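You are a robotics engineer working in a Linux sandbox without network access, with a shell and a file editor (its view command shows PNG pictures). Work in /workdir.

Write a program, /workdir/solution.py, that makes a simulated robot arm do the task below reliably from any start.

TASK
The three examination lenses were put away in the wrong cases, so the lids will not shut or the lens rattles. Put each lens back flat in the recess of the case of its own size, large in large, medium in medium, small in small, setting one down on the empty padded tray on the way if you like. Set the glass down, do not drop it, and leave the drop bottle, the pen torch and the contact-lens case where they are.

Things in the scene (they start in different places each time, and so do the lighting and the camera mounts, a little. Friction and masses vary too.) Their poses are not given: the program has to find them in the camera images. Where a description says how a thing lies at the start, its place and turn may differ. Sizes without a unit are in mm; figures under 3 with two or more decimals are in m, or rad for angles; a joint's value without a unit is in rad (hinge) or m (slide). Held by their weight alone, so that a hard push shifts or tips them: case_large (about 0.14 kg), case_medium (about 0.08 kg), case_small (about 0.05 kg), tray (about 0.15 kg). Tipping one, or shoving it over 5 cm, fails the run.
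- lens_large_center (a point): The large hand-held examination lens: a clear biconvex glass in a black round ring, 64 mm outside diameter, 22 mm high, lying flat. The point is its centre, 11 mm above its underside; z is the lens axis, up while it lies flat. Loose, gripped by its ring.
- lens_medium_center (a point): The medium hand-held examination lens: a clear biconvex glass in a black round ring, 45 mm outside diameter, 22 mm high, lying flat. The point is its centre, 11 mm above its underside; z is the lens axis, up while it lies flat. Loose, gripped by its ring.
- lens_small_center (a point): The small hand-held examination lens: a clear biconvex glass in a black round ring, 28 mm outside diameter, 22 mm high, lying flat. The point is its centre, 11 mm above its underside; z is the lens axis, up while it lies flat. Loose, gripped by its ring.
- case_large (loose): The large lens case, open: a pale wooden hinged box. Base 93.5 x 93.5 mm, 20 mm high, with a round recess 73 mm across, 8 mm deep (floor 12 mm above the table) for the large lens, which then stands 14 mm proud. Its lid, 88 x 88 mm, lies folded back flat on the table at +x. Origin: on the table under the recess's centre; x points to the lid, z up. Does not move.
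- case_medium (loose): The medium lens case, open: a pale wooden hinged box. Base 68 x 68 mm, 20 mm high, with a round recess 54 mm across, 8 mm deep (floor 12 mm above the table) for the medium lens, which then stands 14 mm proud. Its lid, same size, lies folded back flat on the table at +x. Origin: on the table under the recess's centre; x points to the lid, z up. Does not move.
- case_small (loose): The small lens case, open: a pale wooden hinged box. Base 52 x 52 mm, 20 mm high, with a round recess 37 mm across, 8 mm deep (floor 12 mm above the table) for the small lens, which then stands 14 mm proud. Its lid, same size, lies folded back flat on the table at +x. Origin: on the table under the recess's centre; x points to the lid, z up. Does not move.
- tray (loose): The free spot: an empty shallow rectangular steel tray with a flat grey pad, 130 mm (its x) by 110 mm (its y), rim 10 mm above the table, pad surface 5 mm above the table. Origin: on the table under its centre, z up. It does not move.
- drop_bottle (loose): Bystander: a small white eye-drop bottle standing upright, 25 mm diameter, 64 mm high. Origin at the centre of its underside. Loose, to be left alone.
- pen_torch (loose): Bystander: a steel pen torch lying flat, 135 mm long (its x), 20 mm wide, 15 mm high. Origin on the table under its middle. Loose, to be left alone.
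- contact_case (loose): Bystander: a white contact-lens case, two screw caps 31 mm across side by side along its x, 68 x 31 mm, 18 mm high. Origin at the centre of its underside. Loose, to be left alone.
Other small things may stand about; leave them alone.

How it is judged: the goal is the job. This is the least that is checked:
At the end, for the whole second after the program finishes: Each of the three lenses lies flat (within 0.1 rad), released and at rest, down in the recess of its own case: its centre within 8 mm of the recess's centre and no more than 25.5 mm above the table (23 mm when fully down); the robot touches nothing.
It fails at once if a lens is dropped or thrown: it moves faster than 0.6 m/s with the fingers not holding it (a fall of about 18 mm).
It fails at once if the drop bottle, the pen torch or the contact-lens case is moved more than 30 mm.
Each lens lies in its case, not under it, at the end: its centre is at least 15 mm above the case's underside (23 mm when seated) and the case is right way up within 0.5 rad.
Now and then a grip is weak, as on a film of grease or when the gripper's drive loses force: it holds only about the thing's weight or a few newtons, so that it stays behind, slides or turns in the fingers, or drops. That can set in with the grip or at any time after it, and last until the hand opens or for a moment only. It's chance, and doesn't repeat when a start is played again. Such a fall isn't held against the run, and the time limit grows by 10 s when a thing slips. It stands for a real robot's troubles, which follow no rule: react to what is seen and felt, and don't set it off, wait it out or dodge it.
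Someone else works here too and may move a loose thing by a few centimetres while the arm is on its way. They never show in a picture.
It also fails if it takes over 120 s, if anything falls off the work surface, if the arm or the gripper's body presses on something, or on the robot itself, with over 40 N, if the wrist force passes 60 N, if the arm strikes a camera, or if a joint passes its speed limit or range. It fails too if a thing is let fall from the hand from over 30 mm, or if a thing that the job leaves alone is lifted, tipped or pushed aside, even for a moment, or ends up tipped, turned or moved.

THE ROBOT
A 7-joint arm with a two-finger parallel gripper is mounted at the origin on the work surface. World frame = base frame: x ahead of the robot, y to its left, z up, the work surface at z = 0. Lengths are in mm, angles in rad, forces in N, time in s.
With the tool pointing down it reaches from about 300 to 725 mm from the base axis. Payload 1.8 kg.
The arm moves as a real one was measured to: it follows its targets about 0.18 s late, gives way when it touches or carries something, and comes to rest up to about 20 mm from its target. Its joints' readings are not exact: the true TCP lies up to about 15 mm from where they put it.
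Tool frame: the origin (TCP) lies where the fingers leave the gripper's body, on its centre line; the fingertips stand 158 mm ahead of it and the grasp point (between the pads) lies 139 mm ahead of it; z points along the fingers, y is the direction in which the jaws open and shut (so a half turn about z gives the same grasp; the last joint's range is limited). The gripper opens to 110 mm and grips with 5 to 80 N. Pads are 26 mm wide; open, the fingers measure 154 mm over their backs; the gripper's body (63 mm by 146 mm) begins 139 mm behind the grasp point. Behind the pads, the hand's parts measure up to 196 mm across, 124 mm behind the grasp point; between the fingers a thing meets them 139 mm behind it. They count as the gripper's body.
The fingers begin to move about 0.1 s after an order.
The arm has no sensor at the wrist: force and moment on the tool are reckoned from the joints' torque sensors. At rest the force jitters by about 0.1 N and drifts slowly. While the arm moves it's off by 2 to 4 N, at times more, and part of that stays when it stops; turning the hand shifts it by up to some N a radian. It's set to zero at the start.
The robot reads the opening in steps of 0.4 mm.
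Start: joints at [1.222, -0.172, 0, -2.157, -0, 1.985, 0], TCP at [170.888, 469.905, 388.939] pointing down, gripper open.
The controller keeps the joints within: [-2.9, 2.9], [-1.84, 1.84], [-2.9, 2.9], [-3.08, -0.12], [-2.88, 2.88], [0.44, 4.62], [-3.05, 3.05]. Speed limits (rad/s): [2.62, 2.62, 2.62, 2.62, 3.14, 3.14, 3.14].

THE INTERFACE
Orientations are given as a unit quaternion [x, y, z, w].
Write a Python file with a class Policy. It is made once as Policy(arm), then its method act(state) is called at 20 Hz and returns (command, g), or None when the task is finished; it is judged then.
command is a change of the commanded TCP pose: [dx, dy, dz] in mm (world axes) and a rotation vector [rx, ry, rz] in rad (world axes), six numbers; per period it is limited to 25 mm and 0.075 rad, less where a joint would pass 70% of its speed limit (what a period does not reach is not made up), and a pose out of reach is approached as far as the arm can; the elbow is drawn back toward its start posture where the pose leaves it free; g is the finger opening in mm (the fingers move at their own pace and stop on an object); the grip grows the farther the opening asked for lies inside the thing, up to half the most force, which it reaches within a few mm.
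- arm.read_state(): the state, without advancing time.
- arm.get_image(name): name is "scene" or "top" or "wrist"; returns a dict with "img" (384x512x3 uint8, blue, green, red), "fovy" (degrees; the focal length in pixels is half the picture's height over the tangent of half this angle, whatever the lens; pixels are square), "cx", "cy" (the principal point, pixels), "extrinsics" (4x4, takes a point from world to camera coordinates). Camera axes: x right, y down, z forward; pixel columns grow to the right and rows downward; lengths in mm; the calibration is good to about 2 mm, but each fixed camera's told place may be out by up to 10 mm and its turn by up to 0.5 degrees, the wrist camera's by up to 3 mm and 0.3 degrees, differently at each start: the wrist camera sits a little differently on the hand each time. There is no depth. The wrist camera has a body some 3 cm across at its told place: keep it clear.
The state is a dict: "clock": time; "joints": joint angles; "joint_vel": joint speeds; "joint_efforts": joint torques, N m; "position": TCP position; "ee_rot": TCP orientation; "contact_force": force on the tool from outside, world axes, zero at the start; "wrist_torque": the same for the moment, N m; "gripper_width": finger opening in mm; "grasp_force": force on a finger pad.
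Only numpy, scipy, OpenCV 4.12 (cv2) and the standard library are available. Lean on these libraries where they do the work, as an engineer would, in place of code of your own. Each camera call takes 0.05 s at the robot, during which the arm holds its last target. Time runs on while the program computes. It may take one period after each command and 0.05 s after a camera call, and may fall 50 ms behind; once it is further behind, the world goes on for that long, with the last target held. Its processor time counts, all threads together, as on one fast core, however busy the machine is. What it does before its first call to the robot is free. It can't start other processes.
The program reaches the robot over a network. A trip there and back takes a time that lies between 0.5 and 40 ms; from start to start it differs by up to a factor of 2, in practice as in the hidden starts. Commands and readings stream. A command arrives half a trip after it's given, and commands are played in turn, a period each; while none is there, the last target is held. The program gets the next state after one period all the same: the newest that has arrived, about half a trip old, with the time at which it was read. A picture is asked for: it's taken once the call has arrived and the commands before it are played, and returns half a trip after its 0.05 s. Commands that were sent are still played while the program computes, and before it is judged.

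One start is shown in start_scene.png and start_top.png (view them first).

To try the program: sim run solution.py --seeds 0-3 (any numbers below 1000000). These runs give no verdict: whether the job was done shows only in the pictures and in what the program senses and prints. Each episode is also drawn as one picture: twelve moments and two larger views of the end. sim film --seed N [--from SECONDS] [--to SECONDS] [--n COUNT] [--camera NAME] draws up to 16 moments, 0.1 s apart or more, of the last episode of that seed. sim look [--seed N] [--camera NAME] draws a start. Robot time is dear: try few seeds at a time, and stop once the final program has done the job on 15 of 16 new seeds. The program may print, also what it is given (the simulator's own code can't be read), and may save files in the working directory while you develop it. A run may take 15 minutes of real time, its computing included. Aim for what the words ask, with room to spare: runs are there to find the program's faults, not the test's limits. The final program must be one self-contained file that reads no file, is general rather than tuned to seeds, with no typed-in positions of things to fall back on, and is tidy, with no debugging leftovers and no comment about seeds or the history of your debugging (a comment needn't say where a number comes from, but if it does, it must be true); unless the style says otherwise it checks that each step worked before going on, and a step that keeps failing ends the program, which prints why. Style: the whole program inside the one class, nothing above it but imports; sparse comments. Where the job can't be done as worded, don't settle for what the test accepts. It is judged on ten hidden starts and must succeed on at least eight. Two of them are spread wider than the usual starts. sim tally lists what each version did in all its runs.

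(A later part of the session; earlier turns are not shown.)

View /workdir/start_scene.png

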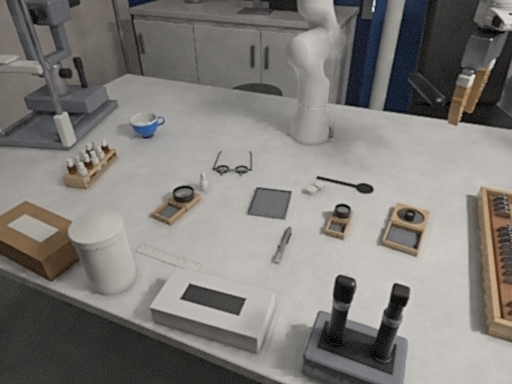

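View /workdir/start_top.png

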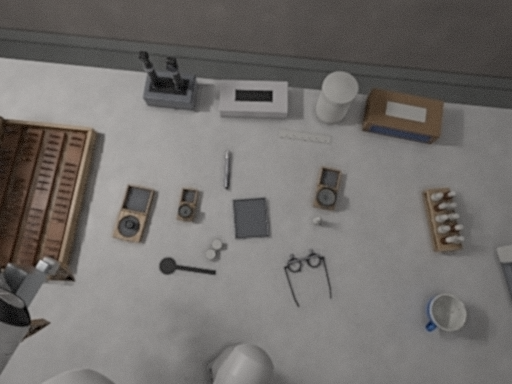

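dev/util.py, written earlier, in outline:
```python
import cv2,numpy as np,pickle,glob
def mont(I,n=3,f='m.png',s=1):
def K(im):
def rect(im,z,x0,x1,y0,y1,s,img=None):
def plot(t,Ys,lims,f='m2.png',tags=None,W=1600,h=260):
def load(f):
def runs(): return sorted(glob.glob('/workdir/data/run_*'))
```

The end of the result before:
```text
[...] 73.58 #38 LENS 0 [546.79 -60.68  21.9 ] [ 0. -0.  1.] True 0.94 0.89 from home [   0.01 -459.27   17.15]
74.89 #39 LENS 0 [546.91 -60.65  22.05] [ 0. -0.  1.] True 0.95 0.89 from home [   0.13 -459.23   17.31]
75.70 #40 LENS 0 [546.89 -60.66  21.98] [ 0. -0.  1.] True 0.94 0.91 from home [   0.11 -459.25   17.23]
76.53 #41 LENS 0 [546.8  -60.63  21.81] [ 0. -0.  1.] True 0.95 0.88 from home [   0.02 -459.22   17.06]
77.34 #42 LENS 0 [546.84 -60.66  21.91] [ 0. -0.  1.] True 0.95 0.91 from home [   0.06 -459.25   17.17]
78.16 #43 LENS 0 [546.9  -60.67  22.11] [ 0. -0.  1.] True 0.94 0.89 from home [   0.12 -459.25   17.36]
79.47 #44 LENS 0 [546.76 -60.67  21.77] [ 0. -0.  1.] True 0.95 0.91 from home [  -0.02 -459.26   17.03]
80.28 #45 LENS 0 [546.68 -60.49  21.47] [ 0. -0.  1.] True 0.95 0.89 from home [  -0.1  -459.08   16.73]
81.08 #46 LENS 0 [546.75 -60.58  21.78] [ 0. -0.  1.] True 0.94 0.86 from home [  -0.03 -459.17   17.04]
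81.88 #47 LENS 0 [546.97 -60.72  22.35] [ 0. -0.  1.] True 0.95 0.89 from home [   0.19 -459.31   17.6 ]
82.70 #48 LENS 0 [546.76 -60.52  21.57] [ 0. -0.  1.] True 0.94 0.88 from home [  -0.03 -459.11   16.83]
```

```bash
cd /workdir; python3 -c "
import sys;sys.path.insert(0,'dev')
from util import *
np.set_printoptions(suppress=True,precision=3)
R=runs()[-4:]
L,I,N=load(R[3]);A=[I[k]['img'][130:290,155:315] for k in (15,16,17,20)]
trace(L,36,64)
for l in L[::14]:
  if 42<l['t']<64: print(round(l['t'],1),l['tag'],l['goal']-l['tip'],l['tr'],l['er'],l['q'].round(2))
L,I,N=load(R[1]);A+=[I[k]['img'][130:290,155:315] for k in (14,15,26,27,35,36,37,39)]
trace(L,100,120,'p0.png')
for f in R:
  L,I,N=load(f);last=None;print(f)
  for l in L:
    k=(round(l['gf']/4),round(l['w']/1.5))
    if k!=last and l['tag']!='fing' and l['gf']>0: print(round(l['t'],2),l['tag'],l['tip'].round(),round(l['w'],1),round(l['gf'],1))
    last=k
L,I,N=load(R[2]);A+=[I[k]['img'][130:290,155:315] for k in (26,27,32,33)]
mont(A,4,s=2.5)
"
```

View /workdir/m.png

View /workdir/p0.png

```text
42.3  [-3.976  1.766 -2.586] [-2.039 -1.618  0.    -0.01   0.003 -0.014] [ 0.007  0.017 -0.001] [-0.46  0.51 -0.03 -1.58  0.02  2.11 -0.49]
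43.0 trav [-1.759  1.351  2.144] [-2.039 -1.618  0.    -0.01   0.003 -0.014] [-0.009 -0.064  0.001] [-0.47  0.51 -0.02 -1.59  0.02  2.14 -0.49]
43.8  [-2.661  4.551  2.56 ] [-2.039 -1.618  0.    -0.01   0.003 -0.014] [ 0.014 -0.005  0.009] [-0.49  0.46 -0.01 -1.69  0.02  2.25 -0.49]
44.6 low28 [-2.979  3.746 -5.974] [-6.956  3.689  0.    -0.002  0.004 -0.012] [ 0.006  0.004 -0.003] [-0.49  0.44 -0.   -1.77  0.02  2.35 -0.48]
45.3 low28 [ 4.958 -1.704  0.667] [-3.134  3.505  0.    -0.    -0.001 -0.015] [-0.    -0.005 -0.002] [-0.49  0.44 -0.   -1.81  0.02  2.37 -0.48]
46.0 low28 [ 4.346 -1.864  0.954] [ 2.493  1.305  0.    -0.001 -0.008 -0.017] [-0.    -0.005 -0.002] [-0.49  0.44 -0.   -1.81  0.02  2.38 -0.48]
46.7 low28 [ 2.351 -0.983 -0.206] [ 5.802 -0.068  0.     0.001 -0.01  -0.019] [ 0.001 -0.003 -0.001] [-0.49  0.46 -0.   -1.81  0.02  2.4  -0.48]
47.4 fing [-0.331  0.292  0.657] [ 6.225 -0.251  0.     0.001 -0.011 -0.019] [ 0.003  0.001 -0.001] [-0.49  0.47 -0.   -1.8   0.02  2.41 -0.48]
48.1 trav [-1.489  0.781 25.403] [ 6.225 -0.251  0.     0.001 -0.011 -0.019] [ 0.004  0.003 -0.001] [-0.49  0.47 -0.   -1.8   0.02  2.41 -0.48]
48.8 trav [-5.825  2.759 -0.145] [ 6.225 -0.251  0.     0.001 -0.011 -0.019] [ 0.008  0.013 -0.001] [-0.49  0.43 -0.   -1.76  0.02  2.34 -0.48]
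49.6 low28 [-2.056 -0.756 -4.489] [ 2.198  1.052  0.     0.001 -0.    -0.017] [-0.01   0.004  0.005] [-0.49  0.44 -0.   -1.77  0.02  2.33 -0.47]
50.3 low28 [-0.725 -0.84  -4.722] [ 0.106  0.514  0.    -0.008  0.003 -0.013] [-0.006  0.     0.001] [-0.49  0.46 -0.   -1.79  0.01  2.37 -0.47]
51.0 low28 [-0.208 -0.677 -1.236] [-0.507 -0.207  0.    -0.013  0.003 -0.013] [-0.003 -0.001 -0.   ] [-0.49  0.48 -0.   -1.79  0.01  2.4  -0.47]
51.7 fing [ 0.286 -0.654  0.424] [-0.738 -0.521  0.    -0.014  0.003 -0.013] [-0.002 -0.001 -0.   ] [-0.49  0.48 -0.   -1.8   0.01  2.41 -0.47]
52.4 fing [ 0.263 -0.669  0.419] [-0.738 -0.521  0.    -0.014  0.003 -0.013] [-0.002 -0.001 -0.   ] [-0.49  0.48 -0.   -1.8   0.01  2.41 -0.47]
53.1 trav [-6.436  2.415 12.557] [-0.738 -0.521  0.    -0.014  0.003 -0.013] [ 0.008  0.018 -0.001] [-0.49  0.44 -0.   -1.78  0.01  2.36 -0.47]
53.8 low70 [-2.117 -0.298  0.94 ] [-0.738 -0.521  0.    -0.014  0.003 -0.013] [ 0.008  0.029 -0.001] [-0.49  0.42 -0.   -1.77  0.01  2.33 -0.47]
54.7 low70 [ 6.77  -5.842 -2.636] [ 7.278 -6.402  0.    -0.014  0.015 -0.012] [-0.005  0.004  0.001] [-0.47  0.64 -0.01 -1.42 -0.03  1.95 -0.44]
55.4 trav [-13.875   6.354   1.828] [ 8.086 -7.182  0.    -0.015  0.016 -0.012] [0.005 0.014 0.001] [-0.46  0.72 -0.01 -1.3  -0.03  1.93 -0.44]
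56.3 trav [-22.011   9.215   2.445] [ 8.086 -7.182  0.    -0.015  0.016 -0.012] [-0.001 -0.081  0.004] [-0.46  0.69 -0.01 -1.28 -0.03  1.9  -0.44]
57.0  [-15.728  12.771  -0.943] [ 8.086 -7.182  0.    -0.015  0.016 -0.012] [ 0.024 -0.008  0.014] [-0.48  0.57 -0.01 -1.48 -0.02  2.05 -0.44]
57.8  [-14.062  12.092  -0.502] [ 8.086 -7.182  0.    -0.015  0.016 -0.012] [ 0.024 -0.009  0.016] [-0.48  0.57 -0.01 -1.48 -0.02  2.06 -0.44]
58.7  [-13.975  12.054  -0.503] [ 8.086 -7.182  0.    -0.015  0.016 -0.012] [ 0.024 -0.009  0.016] [-0.48  0.57 -0.01 -1.48 -0.02  2.06 -0.44]
59.5 trav [-18.339  30.129  -0.502] [ 8.086 -7.182  0.    -0.015  0.016 -0.012] [ 0.024 -0.009  0.005] [-0.48  0.57 -0.01 -1.48 -0.02  2.06 -0.44]
60.2 trav [-50.792  75.554   1.532] [ 8.086 -7.182  0.    -0.015  0.016 -0.012] [ 0.005 -0.002 -0.038] [-0.32  0.36  0.03 -1.82 -0.02  2.18 -0.18]
60.9  [-16.016   0.064  -0.75 ] [ 8.086 -7.182  0.    -0.015  0.016 -0.012] [ 0.002 -0.009  0.004] [-0.19  0.16  0.08 -2.1  -0.02  2.25  0.08]
61.8 trav [-15.7     4.634  -0.306] [ 8.086 -7.182  0.    -0.015  0.016 -0.012] [ 0.003 -0.009  0.01 ] [-0.19  0.16  0.07 -2.1  -0.02  2.25  0.08]
62.6 trav [-15.348   5.438  -0.14 ] [ 8.086 -7.182  0.    -0.015  0.016 -0.012] [ 0.006 -0.009  0.012] [-0.17  0.16  0.06 -2.1  -0.02  2.26  0.08]
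63.5 trav [-15.538   5.725  -0.1  ] [ 8.086 -7.182  0.    -0.015  0.016 -0.012] [ 0.007 -0.009  0.013] [-0.16  0.16  0.05 -2.1  -0.02  2.26  0.08]
/workdir/data/run_1799216459_107821.pkl
/workdir/data/run_1799216459_332860.pkl
15.73 trav [ 621. -308.   40.] 22.3 0.0
24.93 trav [ 622. -309.   40.] 23.1 0.0
/workdir/data/run_1799216459_472014.pkl
/workdir/data/run_1799216459_899509.pkl
22.8 low22 [653.  78.  20.] 41.6 40.0
22.85 low22 [653.  78.  20.] 41.2 40.0
```

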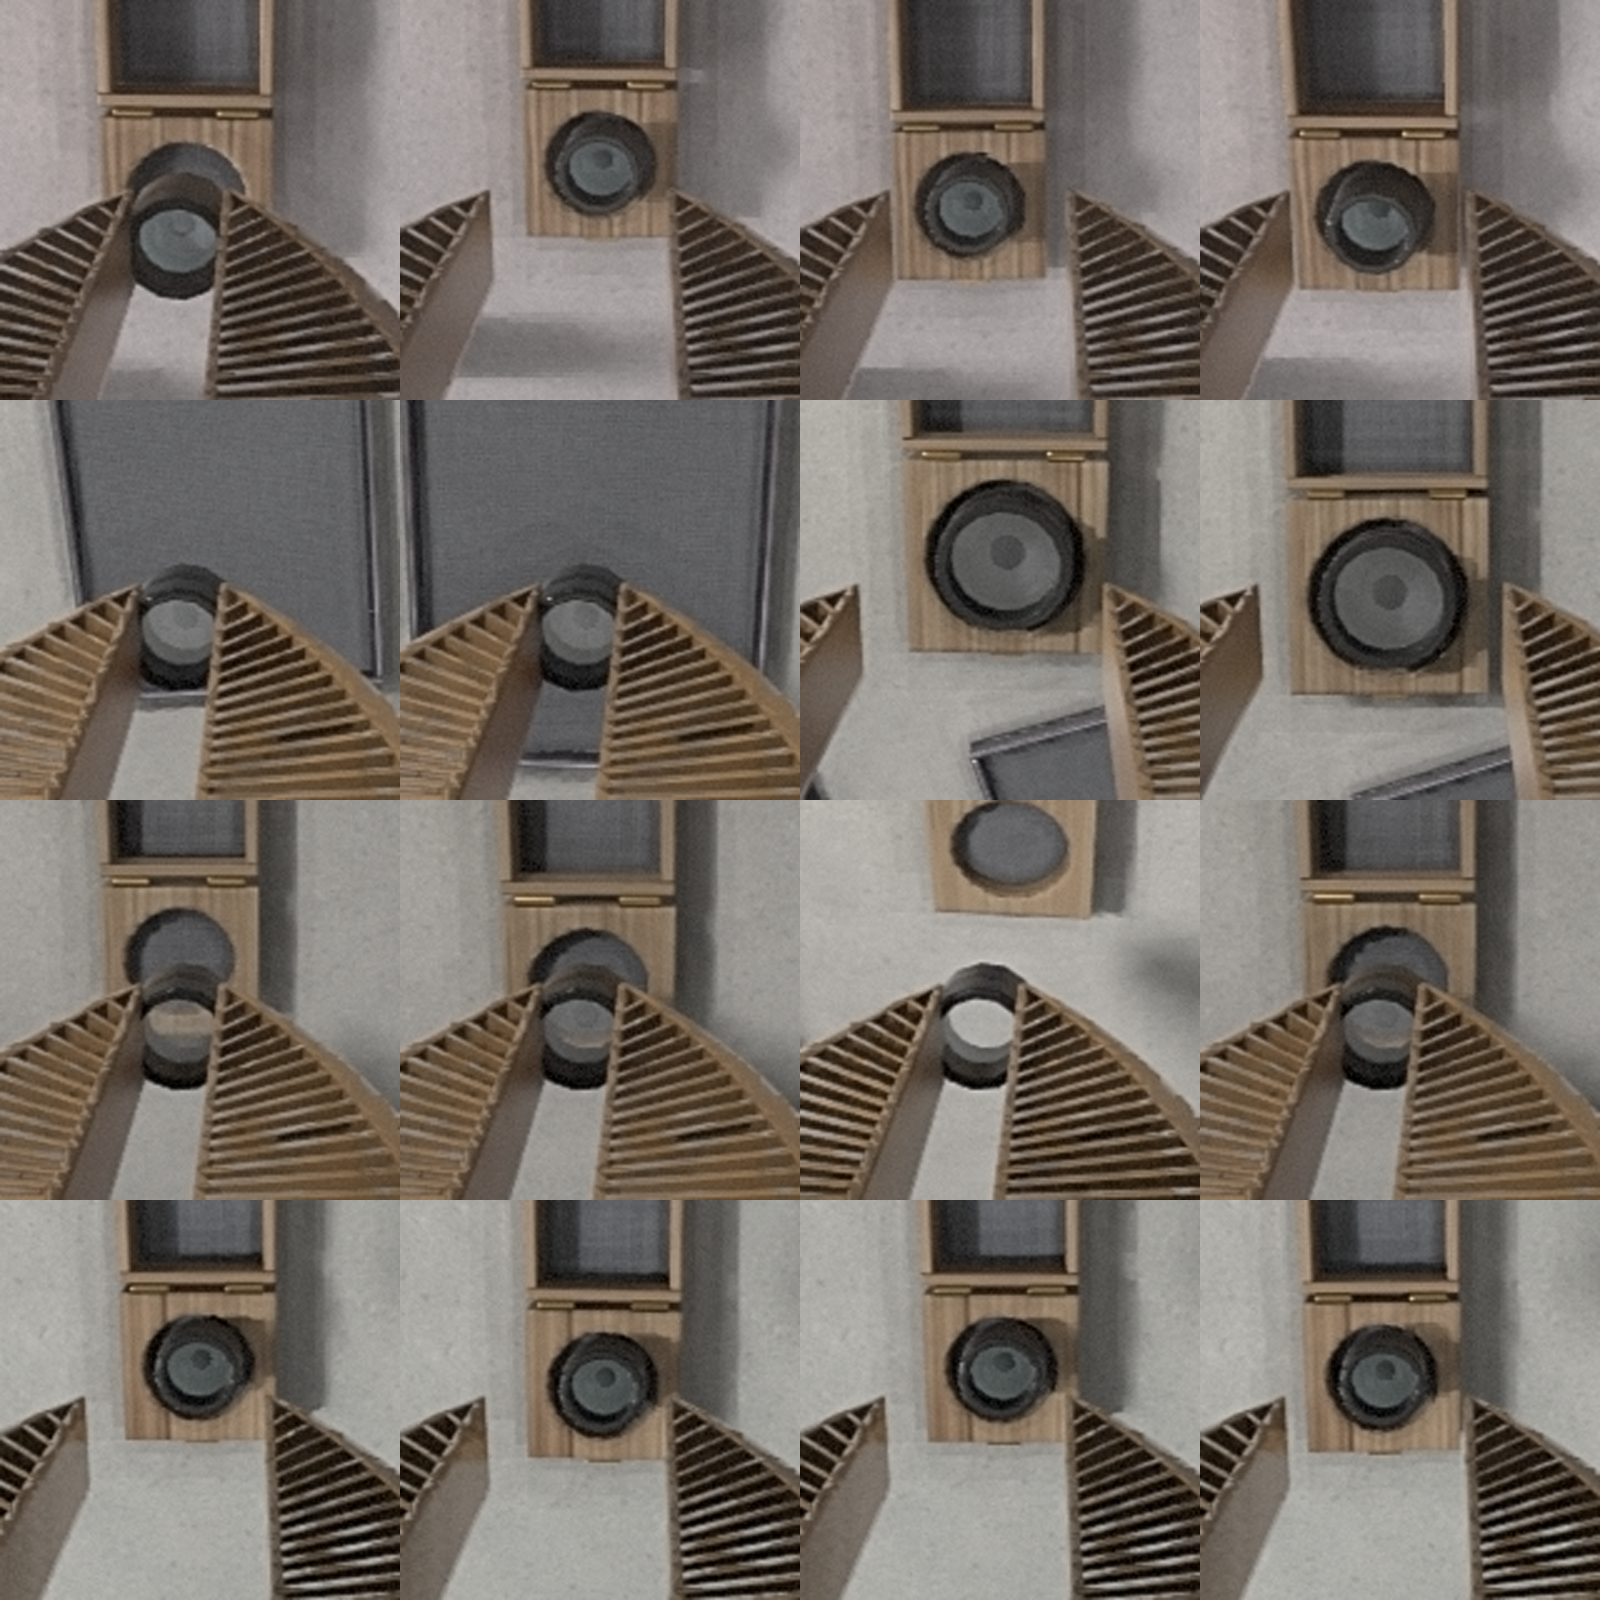

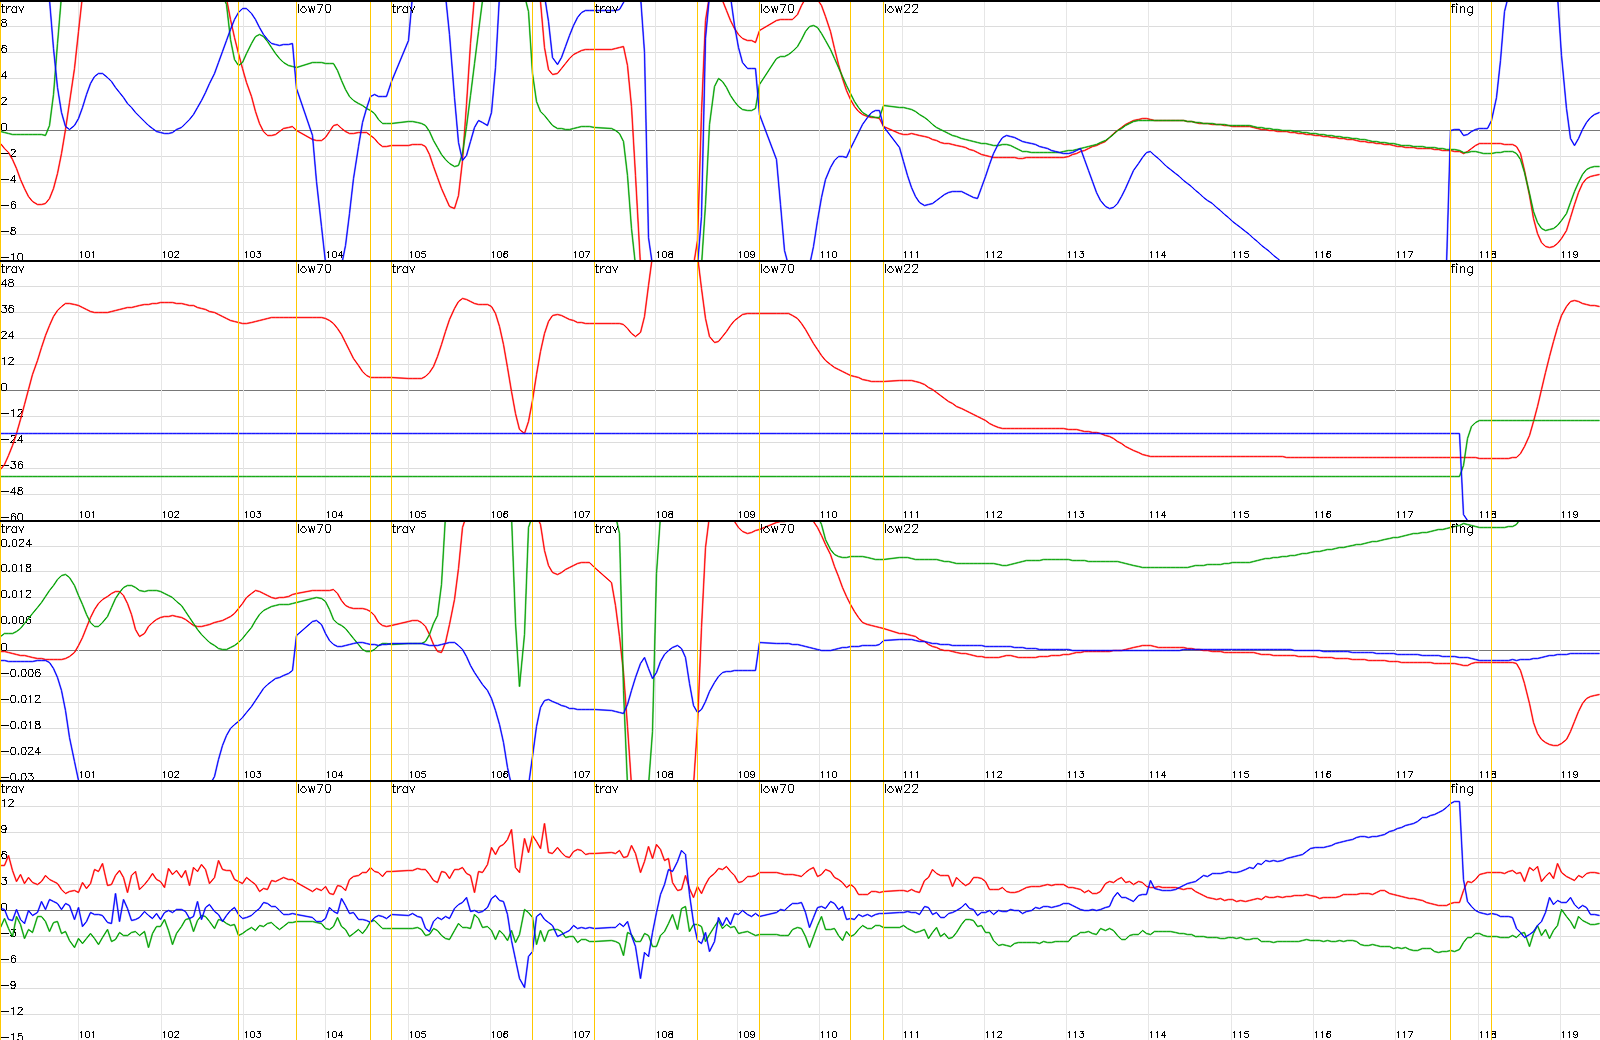

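```bash
cd /workdir; python3 -c "
import sys;sys.path.insert(0,'dev')
from util import *
np.set_printoptions(suppress=True,precision=1)
R=runs()[-4:]
L,I,N=load(R[1])
for l in L:
  if 14.5<l['t']<15.9 or 23.9<l['t']<25 and round(l['t']*20)%3==0 or 33<l['t']<34.3 and round(l['t']*20)%3==0: print(round(l['t'],2),l['tag'],l['tip'],l['f'],round(l['w'],1),round(l['gf'],1))
for f in R:
  L,I,N=load(f);print([n.split(' ',3)[3] for n in N if 'fingers' in n and not n.endswith(' 0.0')])
L,I,N=load(R[0]);trace(L,14,27)
"
```

View /workdir/m2.png

```text
14.53 low28 [ 616.9 -307.    30.2] [ 4.  -2.1  0.5] 46.1 0.0
14.58 fing [ 616.8 -306.9   29.7] [ 3.8 -1.8 -0.1] 46.1 0.0
14.63 fing [ 616.7 -306.8   29.1] [ 4.1 -1.8  0.1] 46.1 0.0
14.68 fing [ 616.6 -306.8   28.4] [ 3.9 -2.2  0. ] 46.1 0.0
14.73 fing [ 616.5 -306.7   27.8] [ 3.7 -2.5  0.4] 41.2 0.0
14.78 fing [ 616.4 -306.6   27.4] [ 3.3 -3.   0.7] 26.5 2.0
14.83 fing [ 616.4 -306.7   27.3] [ 3.6 -2.8  2.1] 24.2 40.0
14.88 fing [ 616.4 -306.7   27.3] [ 3.3 -2.5  2.2] 24.2 40.0
14.93 fing [ 616.4 -306.7   27.3] [ 3.2 -2.6  2.2] 24.2 40.0
14.98 fing [ 616.4 -306.7   27.3] [ 3.3 -2.7  1.5] 22.7 33.3
15.03 fing [ 616.4 -306.7   27.3] [ 3.3 -2.5  1.6] 24.9 6.7
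15.08 fing [ 616.4 -306.6   27.3] [ 3.3 -2.5  1.3] 26.8 1.5
15.13 fing [ 616.4 -306.6   27.3] [ 3.2 -2.7  1.4] 27.2 1.1
15.18 fing [ 616.4 -306.6   27.3] [ 3.2 -2.5  1.3] 27.2 1.0
15.23 trav [ 616.4 -306.6   27.3] [ 3.1 -2.5  1.4] 27.2 1.1
15.28 trav [ 616.4 -306.6   27.3] [ 3.1 -2.5  1.4] 27.2 1.1
15.33 trav [ 616.4 -306.6   27.3] [ 3.2 -2.5  1.3] 27.2 1.0
15.38 trav [ 616.4 -306.6   27.3] [ 3.2 -2.5  1.2] 27.2 1.1
15.43 trav [ 616.4 -306.6   27.3] [ 3.3 -2.5  1.3] 27.2 1.1
15.48 trav [ 616.4 -306.6   27.4] [ 3.2 -2.5  0.9] 27.2 1.0
15.53 trav [ 616.6 -306.7   27.8] [ 3.4 -2.7  0.3] 27.2 1.0
15.58 trav [ 617.2 -306.9   29.1] [ 3.9 -1.8 -0.9] 27.2 1.0
15.63 trav [ 618.2 -307.3   31.5] [ 3.1 -2.3 -1.1] 26.8 1.0
15.68 trav [ 619.6 -307.9   35. ] [ 3.4 -2.9 -0.3] 26.5 1.0
15.73 trav [ 620.8 -308.4   39.6] [ 3.6 -2.3 -1.2] 22.3 0.0
15.78 trav [ 621.6 -308.9   45.2] [ 4.6 -1.2 -0.7] 17.0 0.0
15.78 fing [ 621.6 -308.9   45.2] [ 4.6 -1.2 -0.7] 17.0 0.0
15.83 fing [ 622.3 -309.2   51.5] [ 4.  -0.6 -0.3] 15.1 0.0
15.88 fing [ 622.7 -309.3   58.2] [ 3.3 -2.   1.9] 14.4 0.0
23.98 fing [ 617.2 -306.7   27.1] [ 3.5 -3.8 -0.3] 26.5 2.1
24.02 fing [ 617.2 -306.7   27.1] [ 3.8 -3.9  0.6] 20.8 40.0
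24.27 fing [ 617.2 -306.7   27.1] [ 3.9 -4.1  0.2] 27.2 1.1
24.32 fing [ 617.2 -306.6   27.1] [ 3.9 -3.9  0.2] 27.2 0.8
24.57 trav [ 617.2 -306.6   27.1] [ 3.6 -3.8  0.2] 27.2 0.8
24.62 trav [ 617.2 -306.6   27.1] [ 3.7 -3.9  0. ] 27.2 0.8
24.88 trav [ 620.5 -308.1   35. ] [ 4.9 -3.1 -2.5] 26.5 0.7
24.93 trav [ 621.7 -308.6   39.7] [ 3.7 -2.1 -2.4] 23.1 0.0
33.02 fing [ 617.8 -307.4   28.5] [ 4.2 -2.6  0.8] 46.1 0.0
33.27 fing [ 617.7 -307.3   27.5] [ 5.6 -3.   1.3] 20.8 40.0
33.33 trav [ 617.7 -307.3   27.5] [ 5.6 -2.9  1.3] 20.8 40.0
33.58 trav [ 617.8 -307.4   27.6] [ 5.4 -2.8 -0.3] 20.8 40.0
33.62 trav [ 617.9 -307.4   28. ] [ 5.2 -2.8 -0.7] 20.8 40.0
33.88 trav [ 623.  -309.7   45. ] [ 5.  -2.6 -0.6] 20.8 40.0
33.92 trav [ 623.6 -310.    51.2] [ 5.1 -2.1 -1.1] 20.8 40.0
34.17 trav [ 624.6 -310.4   84.1] [ 5.5 -2.5  1. ] 20.8 40.0
34.23 trav [ 624.4 -310.3   89.5] [ 4.3 -2.   1. ] 20.8 40.0
['31.0 41.58 40.0', '14.0 24.19 40.0', '50.0 60.48 40.0', '31.0 41.2 40.0']
['14.0 27.22 1.05', '14.0 27.22 0.78', '14.0 20.79 40.0', '50.0 58.21 40.0', '31.0 37.8 40.0', '31.0 38.56 40.0', '14.0 20.03 40.0']
['14.0 23.81 40.0', '50.0 60.48 40.0', '31.0 41.2 40.0', '14.0 24.19 39.99', '14.0 23.81 40.0']
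['31.0 41.2 40.0', '14.0 23.81 40.0']
```

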